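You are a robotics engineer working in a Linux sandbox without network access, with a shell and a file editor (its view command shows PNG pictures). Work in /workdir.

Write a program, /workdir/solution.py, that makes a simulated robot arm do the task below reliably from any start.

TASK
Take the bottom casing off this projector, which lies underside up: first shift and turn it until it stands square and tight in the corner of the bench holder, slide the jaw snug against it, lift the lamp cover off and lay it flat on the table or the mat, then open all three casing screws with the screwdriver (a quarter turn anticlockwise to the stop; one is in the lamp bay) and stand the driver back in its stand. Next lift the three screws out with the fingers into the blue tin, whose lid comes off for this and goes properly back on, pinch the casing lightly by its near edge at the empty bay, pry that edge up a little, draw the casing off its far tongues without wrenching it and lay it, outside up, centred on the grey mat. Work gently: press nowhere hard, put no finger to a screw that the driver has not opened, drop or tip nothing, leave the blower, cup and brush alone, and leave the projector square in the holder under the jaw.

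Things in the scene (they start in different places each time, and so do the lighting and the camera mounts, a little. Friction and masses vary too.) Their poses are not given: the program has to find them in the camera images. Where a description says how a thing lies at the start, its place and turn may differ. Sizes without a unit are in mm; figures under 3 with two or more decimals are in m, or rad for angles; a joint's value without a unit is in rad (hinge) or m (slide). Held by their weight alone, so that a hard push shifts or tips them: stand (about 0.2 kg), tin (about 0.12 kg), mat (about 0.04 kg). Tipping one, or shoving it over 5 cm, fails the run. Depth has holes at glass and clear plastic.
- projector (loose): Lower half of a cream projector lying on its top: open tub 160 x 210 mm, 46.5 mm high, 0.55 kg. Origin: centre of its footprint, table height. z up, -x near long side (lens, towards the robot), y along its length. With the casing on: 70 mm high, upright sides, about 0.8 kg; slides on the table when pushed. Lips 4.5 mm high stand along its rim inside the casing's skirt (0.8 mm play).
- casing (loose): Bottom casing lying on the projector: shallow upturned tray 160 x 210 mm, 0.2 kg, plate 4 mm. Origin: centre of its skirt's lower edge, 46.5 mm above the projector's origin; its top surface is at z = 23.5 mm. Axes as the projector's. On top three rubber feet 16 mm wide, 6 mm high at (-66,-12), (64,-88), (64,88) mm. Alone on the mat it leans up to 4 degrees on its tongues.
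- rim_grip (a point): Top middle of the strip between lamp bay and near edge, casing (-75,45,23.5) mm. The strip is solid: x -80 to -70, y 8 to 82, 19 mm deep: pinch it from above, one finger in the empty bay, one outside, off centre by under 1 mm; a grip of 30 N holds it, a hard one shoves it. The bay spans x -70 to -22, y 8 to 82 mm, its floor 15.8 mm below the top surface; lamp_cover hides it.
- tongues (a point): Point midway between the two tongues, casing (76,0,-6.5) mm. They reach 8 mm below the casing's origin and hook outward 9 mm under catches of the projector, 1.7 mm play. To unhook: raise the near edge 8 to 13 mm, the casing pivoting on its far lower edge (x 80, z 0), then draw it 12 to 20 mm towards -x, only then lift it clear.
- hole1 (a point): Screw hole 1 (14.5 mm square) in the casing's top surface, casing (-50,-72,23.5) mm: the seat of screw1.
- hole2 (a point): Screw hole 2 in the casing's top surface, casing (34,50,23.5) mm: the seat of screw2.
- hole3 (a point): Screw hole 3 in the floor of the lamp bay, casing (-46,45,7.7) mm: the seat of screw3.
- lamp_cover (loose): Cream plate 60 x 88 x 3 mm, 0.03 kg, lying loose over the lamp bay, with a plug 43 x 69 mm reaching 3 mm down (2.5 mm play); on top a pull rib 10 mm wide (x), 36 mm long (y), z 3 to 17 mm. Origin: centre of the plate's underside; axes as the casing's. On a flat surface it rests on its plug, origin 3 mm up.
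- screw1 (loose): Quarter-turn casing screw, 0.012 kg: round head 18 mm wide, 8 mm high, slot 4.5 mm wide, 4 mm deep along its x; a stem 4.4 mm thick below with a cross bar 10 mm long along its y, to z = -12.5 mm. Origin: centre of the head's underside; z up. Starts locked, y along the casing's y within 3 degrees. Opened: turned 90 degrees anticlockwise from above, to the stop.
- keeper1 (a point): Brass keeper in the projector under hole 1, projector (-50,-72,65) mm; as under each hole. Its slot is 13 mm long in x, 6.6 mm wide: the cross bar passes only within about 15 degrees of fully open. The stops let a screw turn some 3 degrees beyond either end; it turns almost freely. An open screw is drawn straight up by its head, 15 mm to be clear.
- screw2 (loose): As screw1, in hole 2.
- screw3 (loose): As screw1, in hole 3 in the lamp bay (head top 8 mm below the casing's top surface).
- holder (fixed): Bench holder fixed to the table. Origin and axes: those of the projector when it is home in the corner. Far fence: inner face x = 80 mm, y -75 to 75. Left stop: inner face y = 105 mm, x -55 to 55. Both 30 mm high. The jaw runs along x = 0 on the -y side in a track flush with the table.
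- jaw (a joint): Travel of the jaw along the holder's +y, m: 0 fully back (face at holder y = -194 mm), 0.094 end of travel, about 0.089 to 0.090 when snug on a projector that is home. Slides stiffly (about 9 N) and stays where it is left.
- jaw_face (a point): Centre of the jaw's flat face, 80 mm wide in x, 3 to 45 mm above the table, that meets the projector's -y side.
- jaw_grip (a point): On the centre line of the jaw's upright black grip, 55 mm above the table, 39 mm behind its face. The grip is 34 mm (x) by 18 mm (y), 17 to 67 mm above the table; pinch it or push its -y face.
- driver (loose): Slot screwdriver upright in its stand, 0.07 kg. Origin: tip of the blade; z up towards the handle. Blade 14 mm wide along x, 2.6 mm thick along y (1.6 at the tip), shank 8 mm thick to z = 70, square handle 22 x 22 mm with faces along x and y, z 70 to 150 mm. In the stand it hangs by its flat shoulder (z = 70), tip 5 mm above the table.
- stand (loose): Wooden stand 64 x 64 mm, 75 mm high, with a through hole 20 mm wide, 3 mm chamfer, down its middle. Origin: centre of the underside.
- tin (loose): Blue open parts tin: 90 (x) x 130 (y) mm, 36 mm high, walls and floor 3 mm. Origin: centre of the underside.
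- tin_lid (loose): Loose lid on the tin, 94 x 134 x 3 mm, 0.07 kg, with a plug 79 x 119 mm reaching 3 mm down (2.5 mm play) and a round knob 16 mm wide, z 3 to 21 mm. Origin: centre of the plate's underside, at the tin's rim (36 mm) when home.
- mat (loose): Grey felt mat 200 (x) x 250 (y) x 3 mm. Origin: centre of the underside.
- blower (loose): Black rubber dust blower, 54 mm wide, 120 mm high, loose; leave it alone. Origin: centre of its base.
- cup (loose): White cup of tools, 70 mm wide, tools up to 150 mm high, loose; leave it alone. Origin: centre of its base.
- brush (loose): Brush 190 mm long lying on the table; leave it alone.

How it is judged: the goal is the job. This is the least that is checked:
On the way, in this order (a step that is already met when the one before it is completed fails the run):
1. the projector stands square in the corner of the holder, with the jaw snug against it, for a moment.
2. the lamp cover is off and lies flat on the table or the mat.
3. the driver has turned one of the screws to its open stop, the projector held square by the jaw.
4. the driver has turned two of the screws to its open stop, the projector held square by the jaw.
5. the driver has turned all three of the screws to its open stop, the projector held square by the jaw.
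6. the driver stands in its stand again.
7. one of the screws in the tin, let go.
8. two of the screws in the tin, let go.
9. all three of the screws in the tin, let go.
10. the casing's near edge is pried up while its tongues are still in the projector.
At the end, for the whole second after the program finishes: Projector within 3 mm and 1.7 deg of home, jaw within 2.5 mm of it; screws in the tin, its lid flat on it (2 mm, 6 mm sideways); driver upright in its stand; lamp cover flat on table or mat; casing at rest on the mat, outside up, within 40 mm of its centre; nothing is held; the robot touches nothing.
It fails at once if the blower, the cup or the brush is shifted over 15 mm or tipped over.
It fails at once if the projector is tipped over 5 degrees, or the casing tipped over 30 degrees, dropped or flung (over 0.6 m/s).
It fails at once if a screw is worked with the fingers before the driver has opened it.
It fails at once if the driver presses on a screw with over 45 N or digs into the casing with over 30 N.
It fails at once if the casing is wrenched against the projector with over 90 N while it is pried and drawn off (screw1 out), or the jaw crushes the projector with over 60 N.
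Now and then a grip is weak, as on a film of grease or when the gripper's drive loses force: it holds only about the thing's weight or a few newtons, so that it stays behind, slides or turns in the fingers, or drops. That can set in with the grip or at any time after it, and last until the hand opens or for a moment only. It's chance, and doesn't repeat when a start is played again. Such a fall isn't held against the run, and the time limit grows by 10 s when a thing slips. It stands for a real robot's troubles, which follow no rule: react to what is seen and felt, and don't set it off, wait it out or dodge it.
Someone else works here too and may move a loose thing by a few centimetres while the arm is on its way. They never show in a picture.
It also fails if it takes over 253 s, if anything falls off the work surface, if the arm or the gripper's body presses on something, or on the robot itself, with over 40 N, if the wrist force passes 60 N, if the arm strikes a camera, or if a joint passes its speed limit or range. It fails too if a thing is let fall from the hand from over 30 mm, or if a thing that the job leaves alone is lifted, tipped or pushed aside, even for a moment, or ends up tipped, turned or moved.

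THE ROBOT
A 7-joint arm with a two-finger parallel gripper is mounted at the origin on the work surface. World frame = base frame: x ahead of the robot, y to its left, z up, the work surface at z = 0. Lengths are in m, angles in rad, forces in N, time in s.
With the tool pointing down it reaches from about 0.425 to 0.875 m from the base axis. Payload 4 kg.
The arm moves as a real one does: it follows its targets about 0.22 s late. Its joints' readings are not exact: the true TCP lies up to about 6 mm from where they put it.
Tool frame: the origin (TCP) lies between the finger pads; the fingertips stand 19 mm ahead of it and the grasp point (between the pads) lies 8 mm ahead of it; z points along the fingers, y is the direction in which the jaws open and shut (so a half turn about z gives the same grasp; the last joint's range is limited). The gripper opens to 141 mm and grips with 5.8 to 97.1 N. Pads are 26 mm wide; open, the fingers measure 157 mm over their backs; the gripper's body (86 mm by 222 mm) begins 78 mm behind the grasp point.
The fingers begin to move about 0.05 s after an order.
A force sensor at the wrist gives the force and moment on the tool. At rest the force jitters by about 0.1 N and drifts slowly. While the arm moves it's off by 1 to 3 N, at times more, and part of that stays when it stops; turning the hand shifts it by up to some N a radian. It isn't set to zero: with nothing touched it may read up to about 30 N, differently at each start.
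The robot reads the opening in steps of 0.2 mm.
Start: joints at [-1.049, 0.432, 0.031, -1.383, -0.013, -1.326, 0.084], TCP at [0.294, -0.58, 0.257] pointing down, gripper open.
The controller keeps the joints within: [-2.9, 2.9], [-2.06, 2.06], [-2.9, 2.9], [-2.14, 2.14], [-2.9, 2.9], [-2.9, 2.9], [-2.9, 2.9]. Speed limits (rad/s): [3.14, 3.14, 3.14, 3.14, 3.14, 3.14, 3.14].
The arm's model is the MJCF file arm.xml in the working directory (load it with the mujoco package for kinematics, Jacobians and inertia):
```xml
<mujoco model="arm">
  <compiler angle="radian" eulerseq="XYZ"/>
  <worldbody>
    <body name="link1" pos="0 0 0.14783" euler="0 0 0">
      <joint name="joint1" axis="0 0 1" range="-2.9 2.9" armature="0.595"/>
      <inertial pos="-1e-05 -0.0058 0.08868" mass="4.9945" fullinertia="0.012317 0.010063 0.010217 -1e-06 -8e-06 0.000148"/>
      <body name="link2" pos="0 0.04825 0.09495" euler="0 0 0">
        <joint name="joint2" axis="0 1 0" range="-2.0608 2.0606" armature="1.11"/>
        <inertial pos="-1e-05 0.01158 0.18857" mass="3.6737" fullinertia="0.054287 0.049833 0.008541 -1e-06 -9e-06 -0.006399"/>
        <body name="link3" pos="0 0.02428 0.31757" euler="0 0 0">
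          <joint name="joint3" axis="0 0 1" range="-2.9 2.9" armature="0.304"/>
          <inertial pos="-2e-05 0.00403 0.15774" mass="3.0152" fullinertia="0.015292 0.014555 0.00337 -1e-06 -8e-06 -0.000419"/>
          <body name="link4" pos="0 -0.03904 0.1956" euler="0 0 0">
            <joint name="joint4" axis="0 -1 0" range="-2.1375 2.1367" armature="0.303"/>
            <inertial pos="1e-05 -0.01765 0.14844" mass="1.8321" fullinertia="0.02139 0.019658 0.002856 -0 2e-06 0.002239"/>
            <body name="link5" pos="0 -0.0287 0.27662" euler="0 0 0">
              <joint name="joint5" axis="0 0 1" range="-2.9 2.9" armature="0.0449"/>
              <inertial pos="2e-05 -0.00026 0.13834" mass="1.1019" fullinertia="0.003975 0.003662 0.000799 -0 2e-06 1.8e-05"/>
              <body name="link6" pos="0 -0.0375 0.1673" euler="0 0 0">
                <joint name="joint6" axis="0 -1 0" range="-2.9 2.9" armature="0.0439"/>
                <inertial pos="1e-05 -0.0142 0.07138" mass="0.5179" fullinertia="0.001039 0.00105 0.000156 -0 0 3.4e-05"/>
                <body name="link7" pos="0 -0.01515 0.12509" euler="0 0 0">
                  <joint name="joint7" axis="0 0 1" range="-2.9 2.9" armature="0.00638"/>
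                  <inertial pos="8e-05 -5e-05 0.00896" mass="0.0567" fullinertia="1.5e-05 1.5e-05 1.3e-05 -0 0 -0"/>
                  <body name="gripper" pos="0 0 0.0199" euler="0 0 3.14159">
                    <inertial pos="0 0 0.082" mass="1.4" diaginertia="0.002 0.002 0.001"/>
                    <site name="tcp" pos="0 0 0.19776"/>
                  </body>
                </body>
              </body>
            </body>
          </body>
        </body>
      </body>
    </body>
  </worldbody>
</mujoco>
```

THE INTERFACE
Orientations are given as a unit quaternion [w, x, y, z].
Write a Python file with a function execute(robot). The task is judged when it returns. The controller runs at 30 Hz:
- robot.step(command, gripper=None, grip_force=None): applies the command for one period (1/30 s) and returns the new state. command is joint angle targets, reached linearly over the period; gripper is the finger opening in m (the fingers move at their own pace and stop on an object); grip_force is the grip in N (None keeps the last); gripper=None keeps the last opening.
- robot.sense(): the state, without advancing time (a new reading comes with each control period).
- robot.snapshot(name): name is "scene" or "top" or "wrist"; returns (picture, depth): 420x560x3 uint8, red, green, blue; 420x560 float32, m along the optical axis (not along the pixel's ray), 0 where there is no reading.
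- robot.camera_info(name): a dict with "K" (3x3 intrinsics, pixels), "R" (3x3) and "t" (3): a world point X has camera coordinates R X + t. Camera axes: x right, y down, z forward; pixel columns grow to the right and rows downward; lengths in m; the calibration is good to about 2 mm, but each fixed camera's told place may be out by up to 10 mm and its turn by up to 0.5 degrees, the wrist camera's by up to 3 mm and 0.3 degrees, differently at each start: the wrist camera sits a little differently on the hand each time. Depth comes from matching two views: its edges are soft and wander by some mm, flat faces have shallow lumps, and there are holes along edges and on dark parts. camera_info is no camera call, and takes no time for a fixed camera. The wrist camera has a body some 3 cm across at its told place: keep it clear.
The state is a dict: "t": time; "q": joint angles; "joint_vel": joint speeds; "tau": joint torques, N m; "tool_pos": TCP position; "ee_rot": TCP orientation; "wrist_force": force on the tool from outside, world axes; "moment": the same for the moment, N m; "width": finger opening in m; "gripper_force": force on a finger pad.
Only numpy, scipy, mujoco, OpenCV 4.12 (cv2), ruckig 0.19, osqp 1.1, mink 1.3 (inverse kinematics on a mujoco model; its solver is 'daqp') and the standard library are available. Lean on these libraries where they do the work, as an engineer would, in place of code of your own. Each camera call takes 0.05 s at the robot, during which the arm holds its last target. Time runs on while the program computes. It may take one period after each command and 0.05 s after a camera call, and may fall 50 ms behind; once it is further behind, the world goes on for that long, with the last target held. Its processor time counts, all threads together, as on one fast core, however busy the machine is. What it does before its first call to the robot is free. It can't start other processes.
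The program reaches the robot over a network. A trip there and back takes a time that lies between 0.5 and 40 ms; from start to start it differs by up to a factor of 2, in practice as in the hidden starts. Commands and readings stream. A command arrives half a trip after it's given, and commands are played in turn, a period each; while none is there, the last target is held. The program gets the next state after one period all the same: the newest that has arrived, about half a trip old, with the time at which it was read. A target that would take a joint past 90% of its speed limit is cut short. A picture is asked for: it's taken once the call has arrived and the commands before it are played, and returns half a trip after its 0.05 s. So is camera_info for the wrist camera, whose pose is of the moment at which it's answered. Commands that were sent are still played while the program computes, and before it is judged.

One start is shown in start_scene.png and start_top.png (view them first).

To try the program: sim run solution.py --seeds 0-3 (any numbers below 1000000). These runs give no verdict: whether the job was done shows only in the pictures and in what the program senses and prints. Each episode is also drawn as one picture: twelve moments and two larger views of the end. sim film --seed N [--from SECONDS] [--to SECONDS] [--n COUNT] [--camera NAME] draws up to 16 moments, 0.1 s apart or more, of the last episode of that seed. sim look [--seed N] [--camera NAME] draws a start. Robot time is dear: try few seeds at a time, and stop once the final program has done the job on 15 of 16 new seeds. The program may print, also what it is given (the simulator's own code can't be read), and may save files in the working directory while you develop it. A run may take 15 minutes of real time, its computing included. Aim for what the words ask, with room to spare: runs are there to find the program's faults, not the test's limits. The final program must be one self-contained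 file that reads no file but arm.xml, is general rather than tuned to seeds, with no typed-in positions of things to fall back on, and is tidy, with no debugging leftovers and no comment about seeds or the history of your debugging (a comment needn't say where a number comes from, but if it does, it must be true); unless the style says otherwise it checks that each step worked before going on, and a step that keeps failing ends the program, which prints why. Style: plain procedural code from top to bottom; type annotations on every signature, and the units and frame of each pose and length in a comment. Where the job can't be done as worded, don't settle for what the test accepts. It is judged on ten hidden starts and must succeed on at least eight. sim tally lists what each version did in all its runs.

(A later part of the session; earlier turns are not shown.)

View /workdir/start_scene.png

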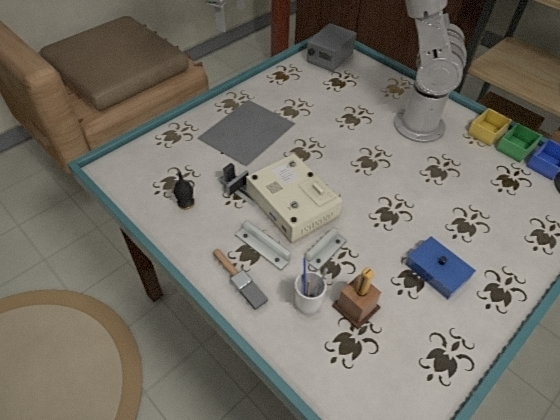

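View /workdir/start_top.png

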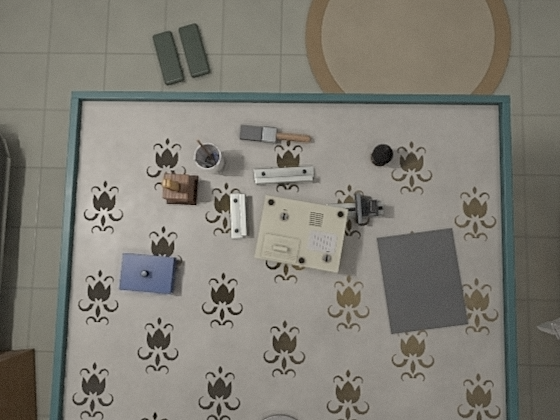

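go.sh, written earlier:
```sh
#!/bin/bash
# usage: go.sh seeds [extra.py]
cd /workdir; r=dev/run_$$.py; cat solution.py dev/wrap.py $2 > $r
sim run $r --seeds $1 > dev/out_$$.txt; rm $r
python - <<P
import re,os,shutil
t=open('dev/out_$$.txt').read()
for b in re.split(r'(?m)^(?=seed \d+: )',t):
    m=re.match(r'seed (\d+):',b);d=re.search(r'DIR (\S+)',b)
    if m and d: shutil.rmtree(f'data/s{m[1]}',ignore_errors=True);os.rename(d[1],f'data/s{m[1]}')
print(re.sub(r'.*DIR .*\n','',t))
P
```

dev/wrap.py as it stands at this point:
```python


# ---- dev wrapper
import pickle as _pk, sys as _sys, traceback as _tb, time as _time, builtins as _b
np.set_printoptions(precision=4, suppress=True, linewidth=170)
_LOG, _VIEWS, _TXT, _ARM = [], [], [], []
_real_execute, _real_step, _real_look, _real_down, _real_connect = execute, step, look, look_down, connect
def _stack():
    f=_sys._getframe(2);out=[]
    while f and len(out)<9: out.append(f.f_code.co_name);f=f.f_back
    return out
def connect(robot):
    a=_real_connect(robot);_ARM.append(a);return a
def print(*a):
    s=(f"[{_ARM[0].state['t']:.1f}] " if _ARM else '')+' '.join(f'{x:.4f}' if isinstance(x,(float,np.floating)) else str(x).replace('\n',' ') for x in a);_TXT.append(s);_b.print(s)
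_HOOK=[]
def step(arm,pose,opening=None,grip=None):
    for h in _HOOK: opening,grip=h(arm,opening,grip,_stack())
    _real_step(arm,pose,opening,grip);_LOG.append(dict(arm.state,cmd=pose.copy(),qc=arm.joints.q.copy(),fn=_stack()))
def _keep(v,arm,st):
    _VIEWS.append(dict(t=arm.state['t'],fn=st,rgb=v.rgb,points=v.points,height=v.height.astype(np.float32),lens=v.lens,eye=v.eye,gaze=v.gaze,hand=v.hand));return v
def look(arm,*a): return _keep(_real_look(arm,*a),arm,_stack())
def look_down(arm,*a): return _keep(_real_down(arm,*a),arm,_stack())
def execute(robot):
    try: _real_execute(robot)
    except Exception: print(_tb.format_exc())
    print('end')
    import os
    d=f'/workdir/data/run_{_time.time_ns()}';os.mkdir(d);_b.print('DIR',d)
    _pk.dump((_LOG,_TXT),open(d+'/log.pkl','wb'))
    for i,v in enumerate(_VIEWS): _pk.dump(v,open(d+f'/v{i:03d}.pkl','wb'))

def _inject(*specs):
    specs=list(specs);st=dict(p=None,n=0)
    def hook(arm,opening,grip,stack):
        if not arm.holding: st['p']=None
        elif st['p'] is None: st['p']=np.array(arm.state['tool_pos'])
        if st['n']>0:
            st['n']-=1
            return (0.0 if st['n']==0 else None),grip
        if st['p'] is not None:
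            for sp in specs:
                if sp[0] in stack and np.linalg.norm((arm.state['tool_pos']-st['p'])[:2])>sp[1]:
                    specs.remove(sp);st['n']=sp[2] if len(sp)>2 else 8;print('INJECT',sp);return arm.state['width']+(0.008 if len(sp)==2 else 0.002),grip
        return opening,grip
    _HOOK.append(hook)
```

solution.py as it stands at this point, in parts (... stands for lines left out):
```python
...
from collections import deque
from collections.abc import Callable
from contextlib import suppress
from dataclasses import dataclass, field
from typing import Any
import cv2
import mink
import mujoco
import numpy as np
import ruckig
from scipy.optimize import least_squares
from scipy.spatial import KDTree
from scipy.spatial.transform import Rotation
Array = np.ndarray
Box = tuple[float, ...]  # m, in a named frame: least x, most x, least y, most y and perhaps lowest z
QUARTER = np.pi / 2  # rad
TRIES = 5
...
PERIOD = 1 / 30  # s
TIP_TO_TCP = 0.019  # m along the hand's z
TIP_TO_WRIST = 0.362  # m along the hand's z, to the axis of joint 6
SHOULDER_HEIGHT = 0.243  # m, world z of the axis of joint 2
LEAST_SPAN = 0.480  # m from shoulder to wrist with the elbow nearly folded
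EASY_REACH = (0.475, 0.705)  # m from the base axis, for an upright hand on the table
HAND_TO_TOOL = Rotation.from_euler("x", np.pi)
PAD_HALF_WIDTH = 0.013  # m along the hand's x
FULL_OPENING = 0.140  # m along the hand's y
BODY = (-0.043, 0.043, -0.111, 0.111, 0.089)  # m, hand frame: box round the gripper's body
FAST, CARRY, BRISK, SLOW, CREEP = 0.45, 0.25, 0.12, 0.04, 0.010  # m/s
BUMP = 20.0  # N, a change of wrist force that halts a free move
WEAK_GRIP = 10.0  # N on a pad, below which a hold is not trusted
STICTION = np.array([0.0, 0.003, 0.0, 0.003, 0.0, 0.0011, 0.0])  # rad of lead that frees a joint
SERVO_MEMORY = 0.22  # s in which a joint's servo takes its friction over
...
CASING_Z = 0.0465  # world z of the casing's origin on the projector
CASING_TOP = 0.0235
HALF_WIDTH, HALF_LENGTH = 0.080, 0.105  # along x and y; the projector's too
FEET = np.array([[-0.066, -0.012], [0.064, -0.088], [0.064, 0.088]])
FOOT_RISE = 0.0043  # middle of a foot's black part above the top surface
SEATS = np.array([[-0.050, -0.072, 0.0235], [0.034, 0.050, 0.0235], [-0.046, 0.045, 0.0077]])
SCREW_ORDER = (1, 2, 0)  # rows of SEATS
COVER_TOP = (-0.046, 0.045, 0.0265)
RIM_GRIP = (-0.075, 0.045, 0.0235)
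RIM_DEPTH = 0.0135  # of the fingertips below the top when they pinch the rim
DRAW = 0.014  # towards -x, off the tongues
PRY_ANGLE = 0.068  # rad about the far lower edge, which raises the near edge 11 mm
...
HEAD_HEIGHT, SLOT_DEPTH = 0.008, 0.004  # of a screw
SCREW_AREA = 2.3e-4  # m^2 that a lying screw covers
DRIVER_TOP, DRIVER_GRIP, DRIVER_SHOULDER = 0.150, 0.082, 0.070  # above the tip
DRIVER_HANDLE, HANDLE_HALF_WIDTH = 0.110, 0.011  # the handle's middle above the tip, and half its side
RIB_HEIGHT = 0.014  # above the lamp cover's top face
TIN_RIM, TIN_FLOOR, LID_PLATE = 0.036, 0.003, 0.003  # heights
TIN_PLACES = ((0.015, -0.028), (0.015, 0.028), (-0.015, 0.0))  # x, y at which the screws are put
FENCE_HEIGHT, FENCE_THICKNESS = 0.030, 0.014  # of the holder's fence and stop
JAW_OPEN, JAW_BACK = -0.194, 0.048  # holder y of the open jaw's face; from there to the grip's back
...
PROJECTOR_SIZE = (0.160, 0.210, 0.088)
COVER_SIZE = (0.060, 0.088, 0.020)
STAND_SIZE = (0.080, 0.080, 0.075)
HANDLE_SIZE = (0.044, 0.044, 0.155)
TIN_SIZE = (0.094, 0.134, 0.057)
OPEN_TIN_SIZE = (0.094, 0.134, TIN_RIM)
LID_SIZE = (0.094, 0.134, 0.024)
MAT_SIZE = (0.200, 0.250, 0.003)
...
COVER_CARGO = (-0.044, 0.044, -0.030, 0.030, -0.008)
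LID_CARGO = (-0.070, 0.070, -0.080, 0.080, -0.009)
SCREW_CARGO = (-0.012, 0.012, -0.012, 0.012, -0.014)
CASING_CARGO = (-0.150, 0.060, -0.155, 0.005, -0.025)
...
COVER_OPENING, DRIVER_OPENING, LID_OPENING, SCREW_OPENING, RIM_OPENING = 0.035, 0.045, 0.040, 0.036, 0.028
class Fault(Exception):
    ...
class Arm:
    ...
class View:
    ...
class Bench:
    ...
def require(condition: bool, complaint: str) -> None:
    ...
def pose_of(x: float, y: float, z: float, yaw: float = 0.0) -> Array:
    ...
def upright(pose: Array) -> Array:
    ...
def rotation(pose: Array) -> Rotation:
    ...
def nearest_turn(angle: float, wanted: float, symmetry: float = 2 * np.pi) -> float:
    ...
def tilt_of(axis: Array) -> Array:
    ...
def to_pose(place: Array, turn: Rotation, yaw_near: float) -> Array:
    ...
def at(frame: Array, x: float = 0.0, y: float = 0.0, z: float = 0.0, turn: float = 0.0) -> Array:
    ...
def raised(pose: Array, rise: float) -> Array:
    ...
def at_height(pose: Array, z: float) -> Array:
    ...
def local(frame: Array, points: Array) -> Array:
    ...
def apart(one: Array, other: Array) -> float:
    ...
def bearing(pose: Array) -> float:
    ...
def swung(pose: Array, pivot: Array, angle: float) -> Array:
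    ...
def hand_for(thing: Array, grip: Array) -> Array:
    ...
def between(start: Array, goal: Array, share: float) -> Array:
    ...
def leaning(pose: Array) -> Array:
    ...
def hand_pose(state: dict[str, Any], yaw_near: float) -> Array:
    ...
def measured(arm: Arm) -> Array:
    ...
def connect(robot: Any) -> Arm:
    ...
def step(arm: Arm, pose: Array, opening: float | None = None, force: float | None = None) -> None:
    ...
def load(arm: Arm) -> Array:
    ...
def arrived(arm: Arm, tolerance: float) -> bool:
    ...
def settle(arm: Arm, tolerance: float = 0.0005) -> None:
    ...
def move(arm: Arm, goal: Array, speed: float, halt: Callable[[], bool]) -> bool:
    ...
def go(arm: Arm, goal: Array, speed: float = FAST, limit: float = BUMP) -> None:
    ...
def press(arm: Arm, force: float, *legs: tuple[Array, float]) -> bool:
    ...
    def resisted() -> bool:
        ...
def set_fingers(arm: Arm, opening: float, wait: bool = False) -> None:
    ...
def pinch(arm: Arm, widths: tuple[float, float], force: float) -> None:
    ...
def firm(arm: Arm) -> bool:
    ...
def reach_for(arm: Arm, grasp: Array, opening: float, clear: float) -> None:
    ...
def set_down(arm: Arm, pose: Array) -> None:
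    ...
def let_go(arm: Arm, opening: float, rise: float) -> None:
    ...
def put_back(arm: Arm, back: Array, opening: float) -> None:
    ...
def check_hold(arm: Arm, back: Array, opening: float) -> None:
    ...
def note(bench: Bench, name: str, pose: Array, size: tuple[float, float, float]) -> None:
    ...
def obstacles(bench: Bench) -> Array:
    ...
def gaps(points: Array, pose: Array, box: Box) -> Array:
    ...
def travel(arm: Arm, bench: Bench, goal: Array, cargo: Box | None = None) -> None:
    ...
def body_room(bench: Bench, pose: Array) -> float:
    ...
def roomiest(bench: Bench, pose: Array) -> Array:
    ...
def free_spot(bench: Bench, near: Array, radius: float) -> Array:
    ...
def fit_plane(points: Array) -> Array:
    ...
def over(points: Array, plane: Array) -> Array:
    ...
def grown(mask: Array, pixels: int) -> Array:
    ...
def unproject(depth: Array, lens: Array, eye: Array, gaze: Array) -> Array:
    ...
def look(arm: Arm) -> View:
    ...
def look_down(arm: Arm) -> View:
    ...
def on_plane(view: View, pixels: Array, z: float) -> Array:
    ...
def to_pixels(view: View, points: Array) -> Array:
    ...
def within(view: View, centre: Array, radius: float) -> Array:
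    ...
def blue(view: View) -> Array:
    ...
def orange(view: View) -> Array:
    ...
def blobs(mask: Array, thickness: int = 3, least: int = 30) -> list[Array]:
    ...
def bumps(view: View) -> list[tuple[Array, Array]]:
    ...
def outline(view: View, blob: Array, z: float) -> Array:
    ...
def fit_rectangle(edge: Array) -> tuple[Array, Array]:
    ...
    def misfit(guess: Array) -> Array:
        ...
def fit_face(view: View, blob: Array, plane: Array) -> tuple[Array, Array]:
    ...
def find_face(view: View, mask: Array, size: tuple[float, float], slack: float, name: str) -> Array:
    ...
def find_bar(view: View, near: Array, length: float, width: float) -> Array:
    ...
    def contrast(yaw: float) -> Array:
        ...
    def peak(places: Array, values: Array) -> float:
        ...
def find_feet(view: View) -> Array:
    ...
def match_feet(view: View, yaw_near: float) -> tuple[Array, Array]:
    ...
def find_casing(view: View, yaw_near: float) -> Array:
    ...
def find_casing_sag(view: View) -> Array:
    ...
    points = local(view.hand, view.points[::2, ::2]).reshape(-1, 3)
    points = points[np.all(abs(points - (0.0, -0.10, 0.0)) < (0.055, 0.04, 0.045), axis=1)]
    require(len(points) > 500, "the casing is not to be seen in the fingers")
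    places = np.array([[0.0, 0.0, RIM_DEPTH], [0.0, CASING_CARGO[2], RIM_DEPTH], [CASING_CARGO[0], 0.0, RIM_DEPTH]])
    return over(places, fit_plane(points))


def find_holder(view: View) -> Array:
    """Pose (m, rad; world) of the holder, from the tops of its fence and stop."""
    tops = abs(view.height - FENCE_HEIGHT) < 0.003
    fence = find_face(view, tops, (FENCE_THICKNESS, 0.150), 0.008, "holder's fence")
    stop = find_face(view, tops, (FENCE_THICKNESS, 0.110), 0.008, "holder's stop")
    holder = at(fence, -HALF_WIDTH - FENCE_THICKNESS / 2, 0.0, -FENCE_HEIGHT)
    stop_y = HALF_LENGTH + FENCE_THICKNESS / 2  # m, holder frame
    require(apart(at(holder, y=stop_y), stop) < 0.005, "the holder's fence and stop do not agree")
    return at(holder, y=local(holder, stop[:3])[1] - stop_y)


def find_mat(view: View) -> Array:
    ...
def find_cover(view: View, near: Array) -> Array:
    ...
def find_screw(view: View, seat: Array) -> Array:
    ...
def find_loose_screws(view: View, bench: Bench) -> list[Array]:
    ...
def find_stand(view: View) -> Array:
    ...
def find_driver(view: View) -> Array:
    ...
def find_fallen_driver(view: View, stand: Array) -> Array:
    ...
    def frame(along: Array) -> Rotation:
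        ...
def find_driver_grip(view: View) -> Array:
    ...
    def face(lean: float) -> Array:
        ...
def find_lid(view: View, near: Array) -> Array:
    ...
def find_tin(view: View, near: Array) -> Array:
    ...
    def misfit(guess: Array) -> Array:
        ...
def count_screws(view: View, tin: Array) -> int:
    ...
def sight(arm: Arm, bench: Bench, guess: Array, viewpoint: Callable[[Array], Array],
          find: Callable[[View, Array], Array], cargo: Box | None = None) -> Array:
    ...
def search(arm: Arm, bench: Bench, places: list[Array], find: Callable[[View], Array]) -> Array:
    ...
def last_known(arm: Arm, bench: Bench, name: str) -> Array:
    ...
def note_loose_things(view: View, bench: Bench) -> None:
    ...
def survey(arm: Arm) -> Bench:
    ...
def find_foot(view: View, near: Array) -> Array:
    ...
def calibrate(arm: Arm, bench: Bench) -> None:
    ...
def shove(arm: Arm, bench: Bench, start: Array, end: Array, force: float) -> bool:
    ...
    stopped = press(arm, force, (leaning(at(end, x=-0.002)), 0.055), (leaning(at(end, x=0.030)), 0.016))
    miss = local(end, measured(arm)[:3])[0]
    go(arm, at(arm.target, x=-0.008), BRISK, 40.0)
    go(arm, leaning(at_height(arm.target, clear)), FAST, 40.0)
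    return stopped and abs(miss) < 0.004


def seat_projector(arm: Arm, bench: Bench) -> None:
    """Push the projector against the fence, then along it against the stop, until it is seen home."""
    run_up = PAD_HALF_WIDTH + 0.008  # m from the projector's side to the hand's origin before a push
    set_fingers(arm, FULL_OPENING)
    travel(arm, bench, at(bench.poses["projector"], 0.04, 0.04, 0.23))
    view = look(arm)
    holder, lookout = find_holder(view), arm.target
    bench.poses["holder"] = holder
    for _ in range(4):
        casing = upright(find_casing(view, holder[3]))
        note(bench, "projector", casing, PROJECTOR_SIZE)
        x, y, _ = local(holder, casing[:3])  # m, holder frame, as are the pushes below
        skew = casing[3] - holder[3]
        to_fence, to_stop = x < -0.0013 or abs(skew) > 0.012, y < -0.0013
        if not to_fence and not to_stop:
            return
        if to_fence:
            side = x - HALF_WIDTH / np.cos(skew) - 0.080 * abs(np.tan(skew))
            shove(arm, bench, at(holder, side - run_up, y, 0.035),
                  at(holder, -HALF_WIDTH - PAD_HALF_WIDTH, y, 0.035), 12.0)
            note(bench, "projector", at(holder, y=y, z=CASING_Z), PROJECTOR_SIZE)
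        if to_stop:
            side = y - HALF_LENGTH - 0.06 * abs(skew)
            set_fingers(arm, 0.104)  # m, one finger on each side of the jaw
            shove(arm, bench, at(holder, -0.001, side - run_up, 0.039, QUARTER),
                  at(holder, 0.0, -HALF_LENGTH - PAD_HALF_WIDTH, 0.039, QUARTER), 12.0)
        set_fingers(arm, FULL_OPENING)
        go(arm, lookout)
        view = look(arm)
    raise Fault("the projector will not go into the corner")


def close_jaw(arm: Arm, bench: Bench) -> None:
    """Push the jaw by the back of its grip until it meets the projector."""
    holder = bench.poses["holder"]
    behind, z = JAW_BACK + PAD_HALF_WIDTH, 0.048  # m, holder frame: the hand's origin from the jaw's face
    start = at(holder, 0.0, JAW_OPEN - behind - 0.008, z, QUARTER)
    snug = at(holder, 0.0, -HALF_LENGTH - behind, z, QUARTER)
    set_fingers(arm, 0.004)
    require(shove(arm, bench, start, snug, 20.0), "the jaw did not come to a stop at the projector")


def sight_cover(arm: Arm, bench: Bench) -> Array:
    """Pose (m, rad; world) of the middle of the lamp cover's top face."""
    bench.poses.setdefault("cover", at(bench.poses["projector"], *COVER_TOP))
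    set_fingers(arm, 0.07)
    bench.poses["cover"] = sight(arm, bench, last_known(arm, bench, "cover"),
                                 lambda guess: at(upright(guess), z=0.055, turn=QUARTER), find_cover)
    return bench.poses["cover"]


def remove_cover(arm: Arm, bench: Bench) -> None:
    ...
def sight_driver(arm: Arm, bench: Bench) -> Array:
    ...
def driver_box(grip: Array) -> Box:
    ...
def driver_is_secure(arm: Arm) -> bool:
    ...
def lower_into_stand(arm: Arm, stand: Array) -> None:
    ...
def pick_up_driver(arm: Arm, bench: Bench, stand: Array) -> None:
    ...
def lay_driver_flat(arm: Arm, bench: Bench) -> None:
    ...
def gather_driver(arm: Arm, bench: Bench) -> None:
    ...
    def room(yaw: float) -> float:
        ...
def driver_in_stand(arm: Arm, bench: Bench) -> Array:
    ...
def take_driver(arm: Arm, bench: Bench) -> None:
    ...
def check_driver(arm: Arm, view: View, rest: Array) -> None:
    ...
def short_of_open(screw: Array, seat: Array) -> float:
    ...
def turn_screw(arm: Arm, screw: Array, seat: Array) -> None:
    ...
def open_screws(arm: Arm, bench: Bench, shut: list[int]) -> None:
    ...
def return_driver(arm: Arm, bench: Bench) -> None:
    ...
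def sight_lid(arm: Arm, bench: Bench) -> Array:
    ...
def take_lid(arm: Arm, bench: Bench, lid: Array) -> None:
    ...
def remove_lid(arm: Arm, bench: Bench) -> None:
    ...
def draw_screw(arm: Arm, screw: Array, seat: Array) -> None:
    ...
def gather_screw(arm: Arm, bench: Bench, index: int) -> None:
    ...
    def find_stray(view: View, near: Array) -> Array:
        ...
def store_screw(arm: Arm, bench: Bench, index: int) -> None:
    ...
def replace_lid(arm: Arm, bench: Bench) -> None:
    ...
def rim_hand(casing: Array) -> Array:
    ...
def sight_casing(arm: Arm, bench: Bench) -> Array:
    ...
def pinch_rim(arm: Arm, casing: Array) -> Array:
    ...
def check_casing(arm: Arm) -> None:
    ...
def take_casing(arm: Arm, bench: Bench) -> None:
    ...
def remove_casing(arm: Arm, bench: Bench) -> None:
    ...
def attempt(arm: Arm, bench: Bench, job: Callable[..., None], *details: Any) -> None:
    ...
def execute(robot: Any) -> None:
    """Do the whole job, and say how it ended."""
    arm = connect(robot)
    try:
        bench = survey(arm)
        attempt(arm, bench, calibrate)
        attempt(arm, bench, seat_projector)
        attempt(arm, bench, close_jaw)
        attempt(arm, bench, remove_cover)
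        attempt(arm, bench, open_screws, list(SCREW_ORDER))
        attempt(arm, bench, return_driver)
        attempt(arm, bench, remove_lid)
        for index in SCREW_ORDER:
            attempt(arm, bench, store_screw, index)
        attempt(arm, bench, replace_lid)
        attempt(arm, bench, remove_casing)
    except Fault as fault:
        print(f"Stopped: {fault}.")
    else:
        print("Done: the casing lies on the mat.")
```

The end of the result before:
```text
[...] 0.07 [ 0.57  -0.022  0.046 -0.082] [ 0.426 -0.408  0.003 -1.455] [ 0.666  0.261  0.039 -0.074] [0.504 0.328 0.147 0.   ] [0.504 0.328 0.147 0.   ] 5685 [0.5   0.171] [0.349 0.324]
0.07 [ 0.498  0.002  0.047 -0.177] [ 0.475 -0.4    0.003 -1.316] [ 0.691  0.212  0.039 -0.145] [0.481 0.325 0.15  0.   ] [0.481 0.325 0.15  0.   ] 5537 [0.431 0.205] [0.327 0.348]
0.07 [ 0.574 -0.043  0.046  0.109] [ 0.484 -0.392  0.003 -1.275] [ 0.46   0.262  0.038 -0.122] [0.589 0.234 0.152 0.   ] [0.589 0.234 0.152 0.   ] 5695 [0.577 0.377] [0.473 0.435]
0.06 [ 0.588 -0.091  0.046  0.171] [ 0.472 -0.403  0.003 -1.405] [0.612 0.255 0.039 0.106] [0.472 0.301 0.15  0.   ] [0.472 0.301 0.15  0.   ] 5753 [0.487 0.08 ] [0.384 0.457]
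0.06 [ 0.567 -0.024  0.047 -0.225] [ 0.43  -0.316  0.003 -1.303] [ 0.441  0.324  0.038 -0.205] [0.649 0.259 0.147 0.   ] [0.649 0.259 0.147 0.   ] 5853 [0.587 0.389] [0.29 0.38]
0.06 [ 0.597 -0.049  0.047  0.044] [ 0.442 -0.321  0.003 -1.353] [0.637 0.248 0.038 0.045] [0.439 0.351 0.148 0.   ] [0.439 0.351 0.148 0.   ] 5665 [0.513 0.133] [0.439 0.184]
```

```bash
cd /workdir && cat > /tmp/e.py <<'E'
exec(open('/workdir/dev/ed.py').read())
cut('def seat_projector(','def close_jaw(','''def locate_holder(arm: Arm, bench: Bench) -> None:
    """Find the holder, from a hand pose that also shows the projector and is kept for that."""
    set_fingers(arm, FULL_OPENING)
    bench.poses["lookout"] = at(bench.poses["projector"], 0.04, 0.04, 0.23)
    travel(arm, bench, bench.poses["lookout"])
    bench.poses["holder"] = find_holder(look(arm))


def sight_projector(arm: Arm, bench: Bench, find: Callable[[View, float], Array]) -> Array:
    """The projector's x, y (m) and skew (rad) in the holder frame, by a finder of its casing or its rim."""
    holder = bench.poses["holder"]
    set_fingers(arm, FULL_OPENING)
    travel(arm, bench, bench.poses["lookout"])
    projector = upright(find(look(arm), holder[3]))
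    note(bench, "projector", projector, PROJECTOR_SIZE)
    return np.array([*local(holder, projector[:3])[:2], projector[3] - holder[3]])


def seat_projector(arm: Arm, bench: Bench, find: Callable[[View, float], Array], slack: float) -> bool:
    """Push the projector to the fence and the stop until it is seen within slack (m); True if it was at once."""
    holder = bench.poses["holder"]
    run_up = PAD_HALF_WIDTH + 0.008  # m from the projector's side to the hand's origin before a push
    for pushes in range(4):
        x, y, skew = sight_projector(arm, bench, find)  # m, rad; holder frame, as are the pushes below
        to_fence, to_stop = x < -slack or abs(skew) * HALF_LENGTH > slack, y < -slack
        if not to_fence and not to_stop:
            return pushes == 0
        if to_fence:
            side = x - HALF_WIDTH / np.cos(skew) - 0.080 * abs(np.tan(skew))
            shove(arm, bench, at(holder, side - run_up, y, 0.035),
                  at(holder, -HALF_WIDTH - PAD_HALF_WIDTH, y, 0.035), 12.0)
            note(bench, "projector", at(holder, y=y, z=CASING_Z), PROJECTOR_SIZE)
        if to_stop:
            side = y - HALF_LENGTH - 0.06 * abs(skew)
            set_fingers(arm, 0.104)  # m, one finger on each side of the jaw
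            shove(arm, bench, at(holder, -0.001, side - run_up, 0.039, QUARTER),
                  at(holder, 0.0, -HALF_LENGTH - PAD_HALF_WIDTH, 0.039, QUARTER), 12.0)
    raise Fault("the projector will not go into the corner")


''')
rep('''def sight_cover(''','''def clamp_projector(arm: Arm, bench: Bench) -> None:
    """Seat the projector in the holder, close the jaw on it and see that it has stayed square."""
    seat_projector(arm, bench, find_casing, 0.0013)
    close_jaw(arm, bench)
    require(seat_projector(arm, bench, find_casing, 0.002), "the projector was not square under the jaw")


def check_projector(arm: Arm, bench: Bench) -> None:
    """See that the open projector is still home, and clamp it again if the casing has dragged it."""
    if not seat_projector(arm, bench, find_tub, 0.0023):
        close_jaw(arm, bench)


def sight_cover(''')
rep('''def find_holder(''','''def find_tub(view: View, yaw_near: float) -> Array:
    """Pose (m, rad; world) of the middle of the open projector's rim."""
    walls = grown(abs(view.height - CASING_Z) < 0.006, 2)
    tub = find_face(view, ~grown(~walls, 2), PROJECTOR_SIZE[:2], 0.01, "open projector")
    return pose_of(*tub[:3], nearest_turn(tub[3], yaw_near, np.pi))


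def find_holder(''')
rep('''        attempt(arm, bench, seat_projector)
        attempt(arm, bench, close_jaw)
''','''        attempt(arm, bench, locate_holder)
        attempt(arm, bench, clamp_projector)
''')
rep('''        attempt(arm, bench, remove_casing)
''','''        attempt(arm, bench, remove_casing)
        attempt(arm, bench, check_projector)
''')
save()
E
python /tmp/e.py; sed -i 's/def step(arm,pose,opening=None,grip=None)/def step(arm,pose,opening=None,grip=None)/' dev/wrap.py
cat > dev/x2.py <<'E'
_sp=sight_projector
def sight_projector(arm,bench,find):
    r=_sp(arm,bench,find);print('proj',find.__name__,r[:2]*1e3,np.degrees(r[2]));return r
def check_projector(arm,bench):
    print('holder',bench.poses['holder'],'mat',bench.poses['mat'],'casing',bench.poses['casing'])
    sight_projector(arm,bench,find_tub)
E
dev/go.sh 12-15 dev/x2.py
```

```text
seed 12: ran (194.16 s, 0.81 s of it while the program computed)
  peaks (forces smoothed over 0.04 s; joint_speed as a share of its limit): {'wrist_N': 22.63, 'joint_speed': 0.73}
  printed:
    [14.5] proj find_casing [-61.8218 -32.6858] 12.6899
    [26.6] proj find_casing [0.5097 1.4248] -0.1891
    [35.5] proj find_casing [0.5464 1.2459] -0.1487
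    [184.0] holder [ 0.587   0.0393 -0.0001 -0.04    0.      0.    ] mat [ 0.4736 -0.3404  0.003  -1.3061  0.      0.    ] casing [ 0.4701 -0.3365  0.0071 -1.3363 -0.0583 -0.0113]
    [185.9] 186 s, check_projector: the open projector is not to be seen
    [186.5] holder [ 0.587   0.0393 -0.0001 -0.04    0.      0.    ] mat [ 0.4736 -0.3404  0.003  -1.3061  0.      0.    ] casing [ 0.4701 -0.3365  0.0071 -1.3363 -0.0583 -0.0113]
    [187.4] 187 s, check_projector: the open projector is not to be seen
    [188.1] holder [ 0.587   0.0393 -0.0001 -0.04    0.      0.    ] mat [ 0.4736 -0.3404  0.003  -1.3061  0.      0.    ] casing [ 0.4701 -0.3365  0.0071 -1.3363 -0.0583 -0.0113]
    [189.0] 189 s, check_projector: the open projector is not to be seen
    [189.6] holder [ 0.587   0.0393 -0.0001 -0.04    0.      0.    ] mat [ 0.4736 -0.3404  0.003  -1.3061  0.      0.    ] casing [ 0.4701 -0.3365  0.0071 -1.3363 -0.0583 -0.0113]
    [190.5] 190 s, check_projector: the open projector is not to be seen
    [191.1] holder [ 0.587   0.0393 -0.0001 -0.04    0.      0.    ] mat [ 0.4736 -0.3404  0.003  -1.3061  0.      0.    ] casing [ 0.4701 -0.3365  0.0071 -1.3363 -0.0583 -0.0113]
    [192.0] 192 s, check_projector: the open projector is not to be seen
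    [192.6] Stopped: check_projector failed 5 times.
    [192.6] end
seed 13: ran (176.58 s, 0.53 s of it while the program computed)
  peaks (forces smoothed over 0.04 s; joint_speed as a share of its limit): {'wrist_N': 23.2, 'joint_speed': 0.73}; upsets: ['mat was moved 32 mm at 1.0 s']
  printed:
    [14.2] proj find_casing [-36.0548 -35.5711] 13.1225
    [27.0] proj find_casing [0.4406 0.4184] -0.0794
    [36.1] proj find_casing [0.4072 0.4093] -0.0652
    [127.0] 127 s, store_screw: the grip is weak
    [166.4] holder [ 0.5545  0.0653 -0.0008 -0.0253  0.      0.    ] mat [ 0.4122 -0.3362  0.003  -1.2553  0.      0.    ] casing [ 0.4065 -0.3359  0.0063 -1.2748 -0.0582 -0.0144]
    [168.4] 168 s, check_projector: the open projector is not to be seen
    [169.0] holder [ 0.5545  0.0653 -0.0008 -0.0253  0.      0.    ] mat [ 0.4122 -0.3362  0.003  -1.2553  0.      0.    ] casing [ 0.4065 -0.3359  0.0063 -1.2748 -0.0582 -0.0144]
    [169.9] 170 s, check_projector: the open projector is not to be seen
    [170.5] holder [ 0.5545  0.0653 -0.0008 -0.0253  0.      0.    ] mat [ 0.4122 -0.3362  0.003  -1.2553  0.      0.    ] casing [ 0.4065 -0.3359  0.0063 -1.2748 -0.0582 -0.0144]
    [171.4] 171 s, check_projector: the open projector is not to be seen
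    [172.0] holder [ 0.5545  0.0653 -0.0008 -0.0253  0.      0.    ] mat [ 0.4122 -0.3362  0.003  -1.2553  0.      0.    ] casing [ 0.4065 -0.3359  0.0063 -1.2748 -0.0582 -0.0144]
    [172.9] 173 s, check_projector: the open projector is not to be seen
    [173.5] holder [ 0.5545  0.0653 -0.0008 -0.0253  0.      0.    ] mat [ 0.4122 -0.3362  0.003  -1.2553  0.      0.    ] casing [ 0.4065 -0.3359  0.0063 -1.2748 -0.0582 -0.0144]
    [174.4] 174 s, check_projector: the open projector is not to be seen
    [175.0] Stopped: check_projector failed 5 times.
    [175.0] end
seed 14: ran (177.27 s, 0.46 s of it while the program computed)
  peaks (forces smoothed over 0.04 s; joint_speed as a share of its limit): {'wrist_N': 24.57, 'joint_speed': 0.73}
  printed:
    [14.3] proj find_casing [-50.8821 -29.3472] -1.1490
    [25.8] proj find_casing [0.0549 1.5968] -0.0943
    [35.0] proj find_casing [0.0208 1.5557] -0.0749
    [104.6] 105 s, store_screw: the grip is weak
    [167.0] holder [0.5718 0.035  0.     0.0839 0.     0.    ] mat [ 0.4239 -0.4177  0.003  -1.4453  0.      0.    ] casing [ 0.4216 -0.4133  0.0076 -1.4608 -0.0611 -0.0036]
    [169.1] 169 s, check_projector: the open projector is not to be seen
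    [169.7] holder [0.5718 0.035  0.     0.0839 0.     0.    ] mat [ 0.4239 -0.4177  0.003  -1.4453  0.      0.    ] casing [ 0.4216 -0.4133  0.0076 -1.4608 -0.0611 -0.0036]
    [170.6] 171 s, check_projector: the open projector is not to be seen
    [171.2] holder [0.5718 0.035  0.     0.0839 0.     0.    ] mat [ 0.4239 -0.4177  0.003  -1.4453  0.      0.    ] casing [ 0.4216 -0.4133  0.0076 -1.4608 -0.0611 -0.0036]
    [172.1] 172 s, check_projector: the open projector is not to be seen
    [172.7] holder [0.5718 0.035  0.     0.0839 0.     0.    ] mat [ 0.4239 -0.4177  0.003  -1.4453  0.      0.    ] casing [ 0.4216 -0.4133  0.0076 -1.4608 -0.0611 -0.0036]
    [173.6] 174 s, check_projector: the open projector is not to be seen
    [174.2] holder [0.5718 0.035  0.     0.0839 0.     0.    ] mat [ 0.4239 -0.4177  0.003  -1.4453  0.      0.    ] casing [ 0.4216 -0.4133  0.0076 -1.4608 -0.0611 -0.0036]
    [175.1] 175 s, check_projector: the open projector is not to be seen
    [175.7] Stopped: check_projector failed 5 times.
    [175.7] end
seed 15: ran (165.42 s, 0.53 s of it while the program computed)
  peaks (forces smoothed over 0.04 s; joint_speed as a share of its limit): {'wrist_N': 24.49, 'joint_speed': 0.73}
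  printed:
    [14.1] proj find_casing [-64.9343 -30.8587] -1.4795
    [26.8] proj find_casing [0.4519 1.5197] -0.1016
    [35.9] proj find_casing [0.4105 1.5585] -0.0793
    [41.2] 41 s, remove_cover: the grip is weak
    [161.8] holder [ 0.5676 -0.0169 -0.0009 -0.0614  0.      0.    ] mat [ 0.4296 -0.3411  0.003  -1.2068  0.      0.    ] casing [ 0.4308 -0.3364  0.0065 -1.2364 -0.0593 -0.0167]
    [163.7] proj find_tub [-0.9507 -4.3477] -0.2190
    [163.7] Done: the casing lies on the mat.
    [163.7] end
seed 12 drawn, picture: /workdir/pics/film_47_12.png
seed 13 drawn, picture: /workdir/pics/film_47_13.png
seed 14 drawn, picture: /workdir/pics/film_47_14.png
seed 15 drawn, picture: /workdir/pics/film_47_15.png
4 run
```

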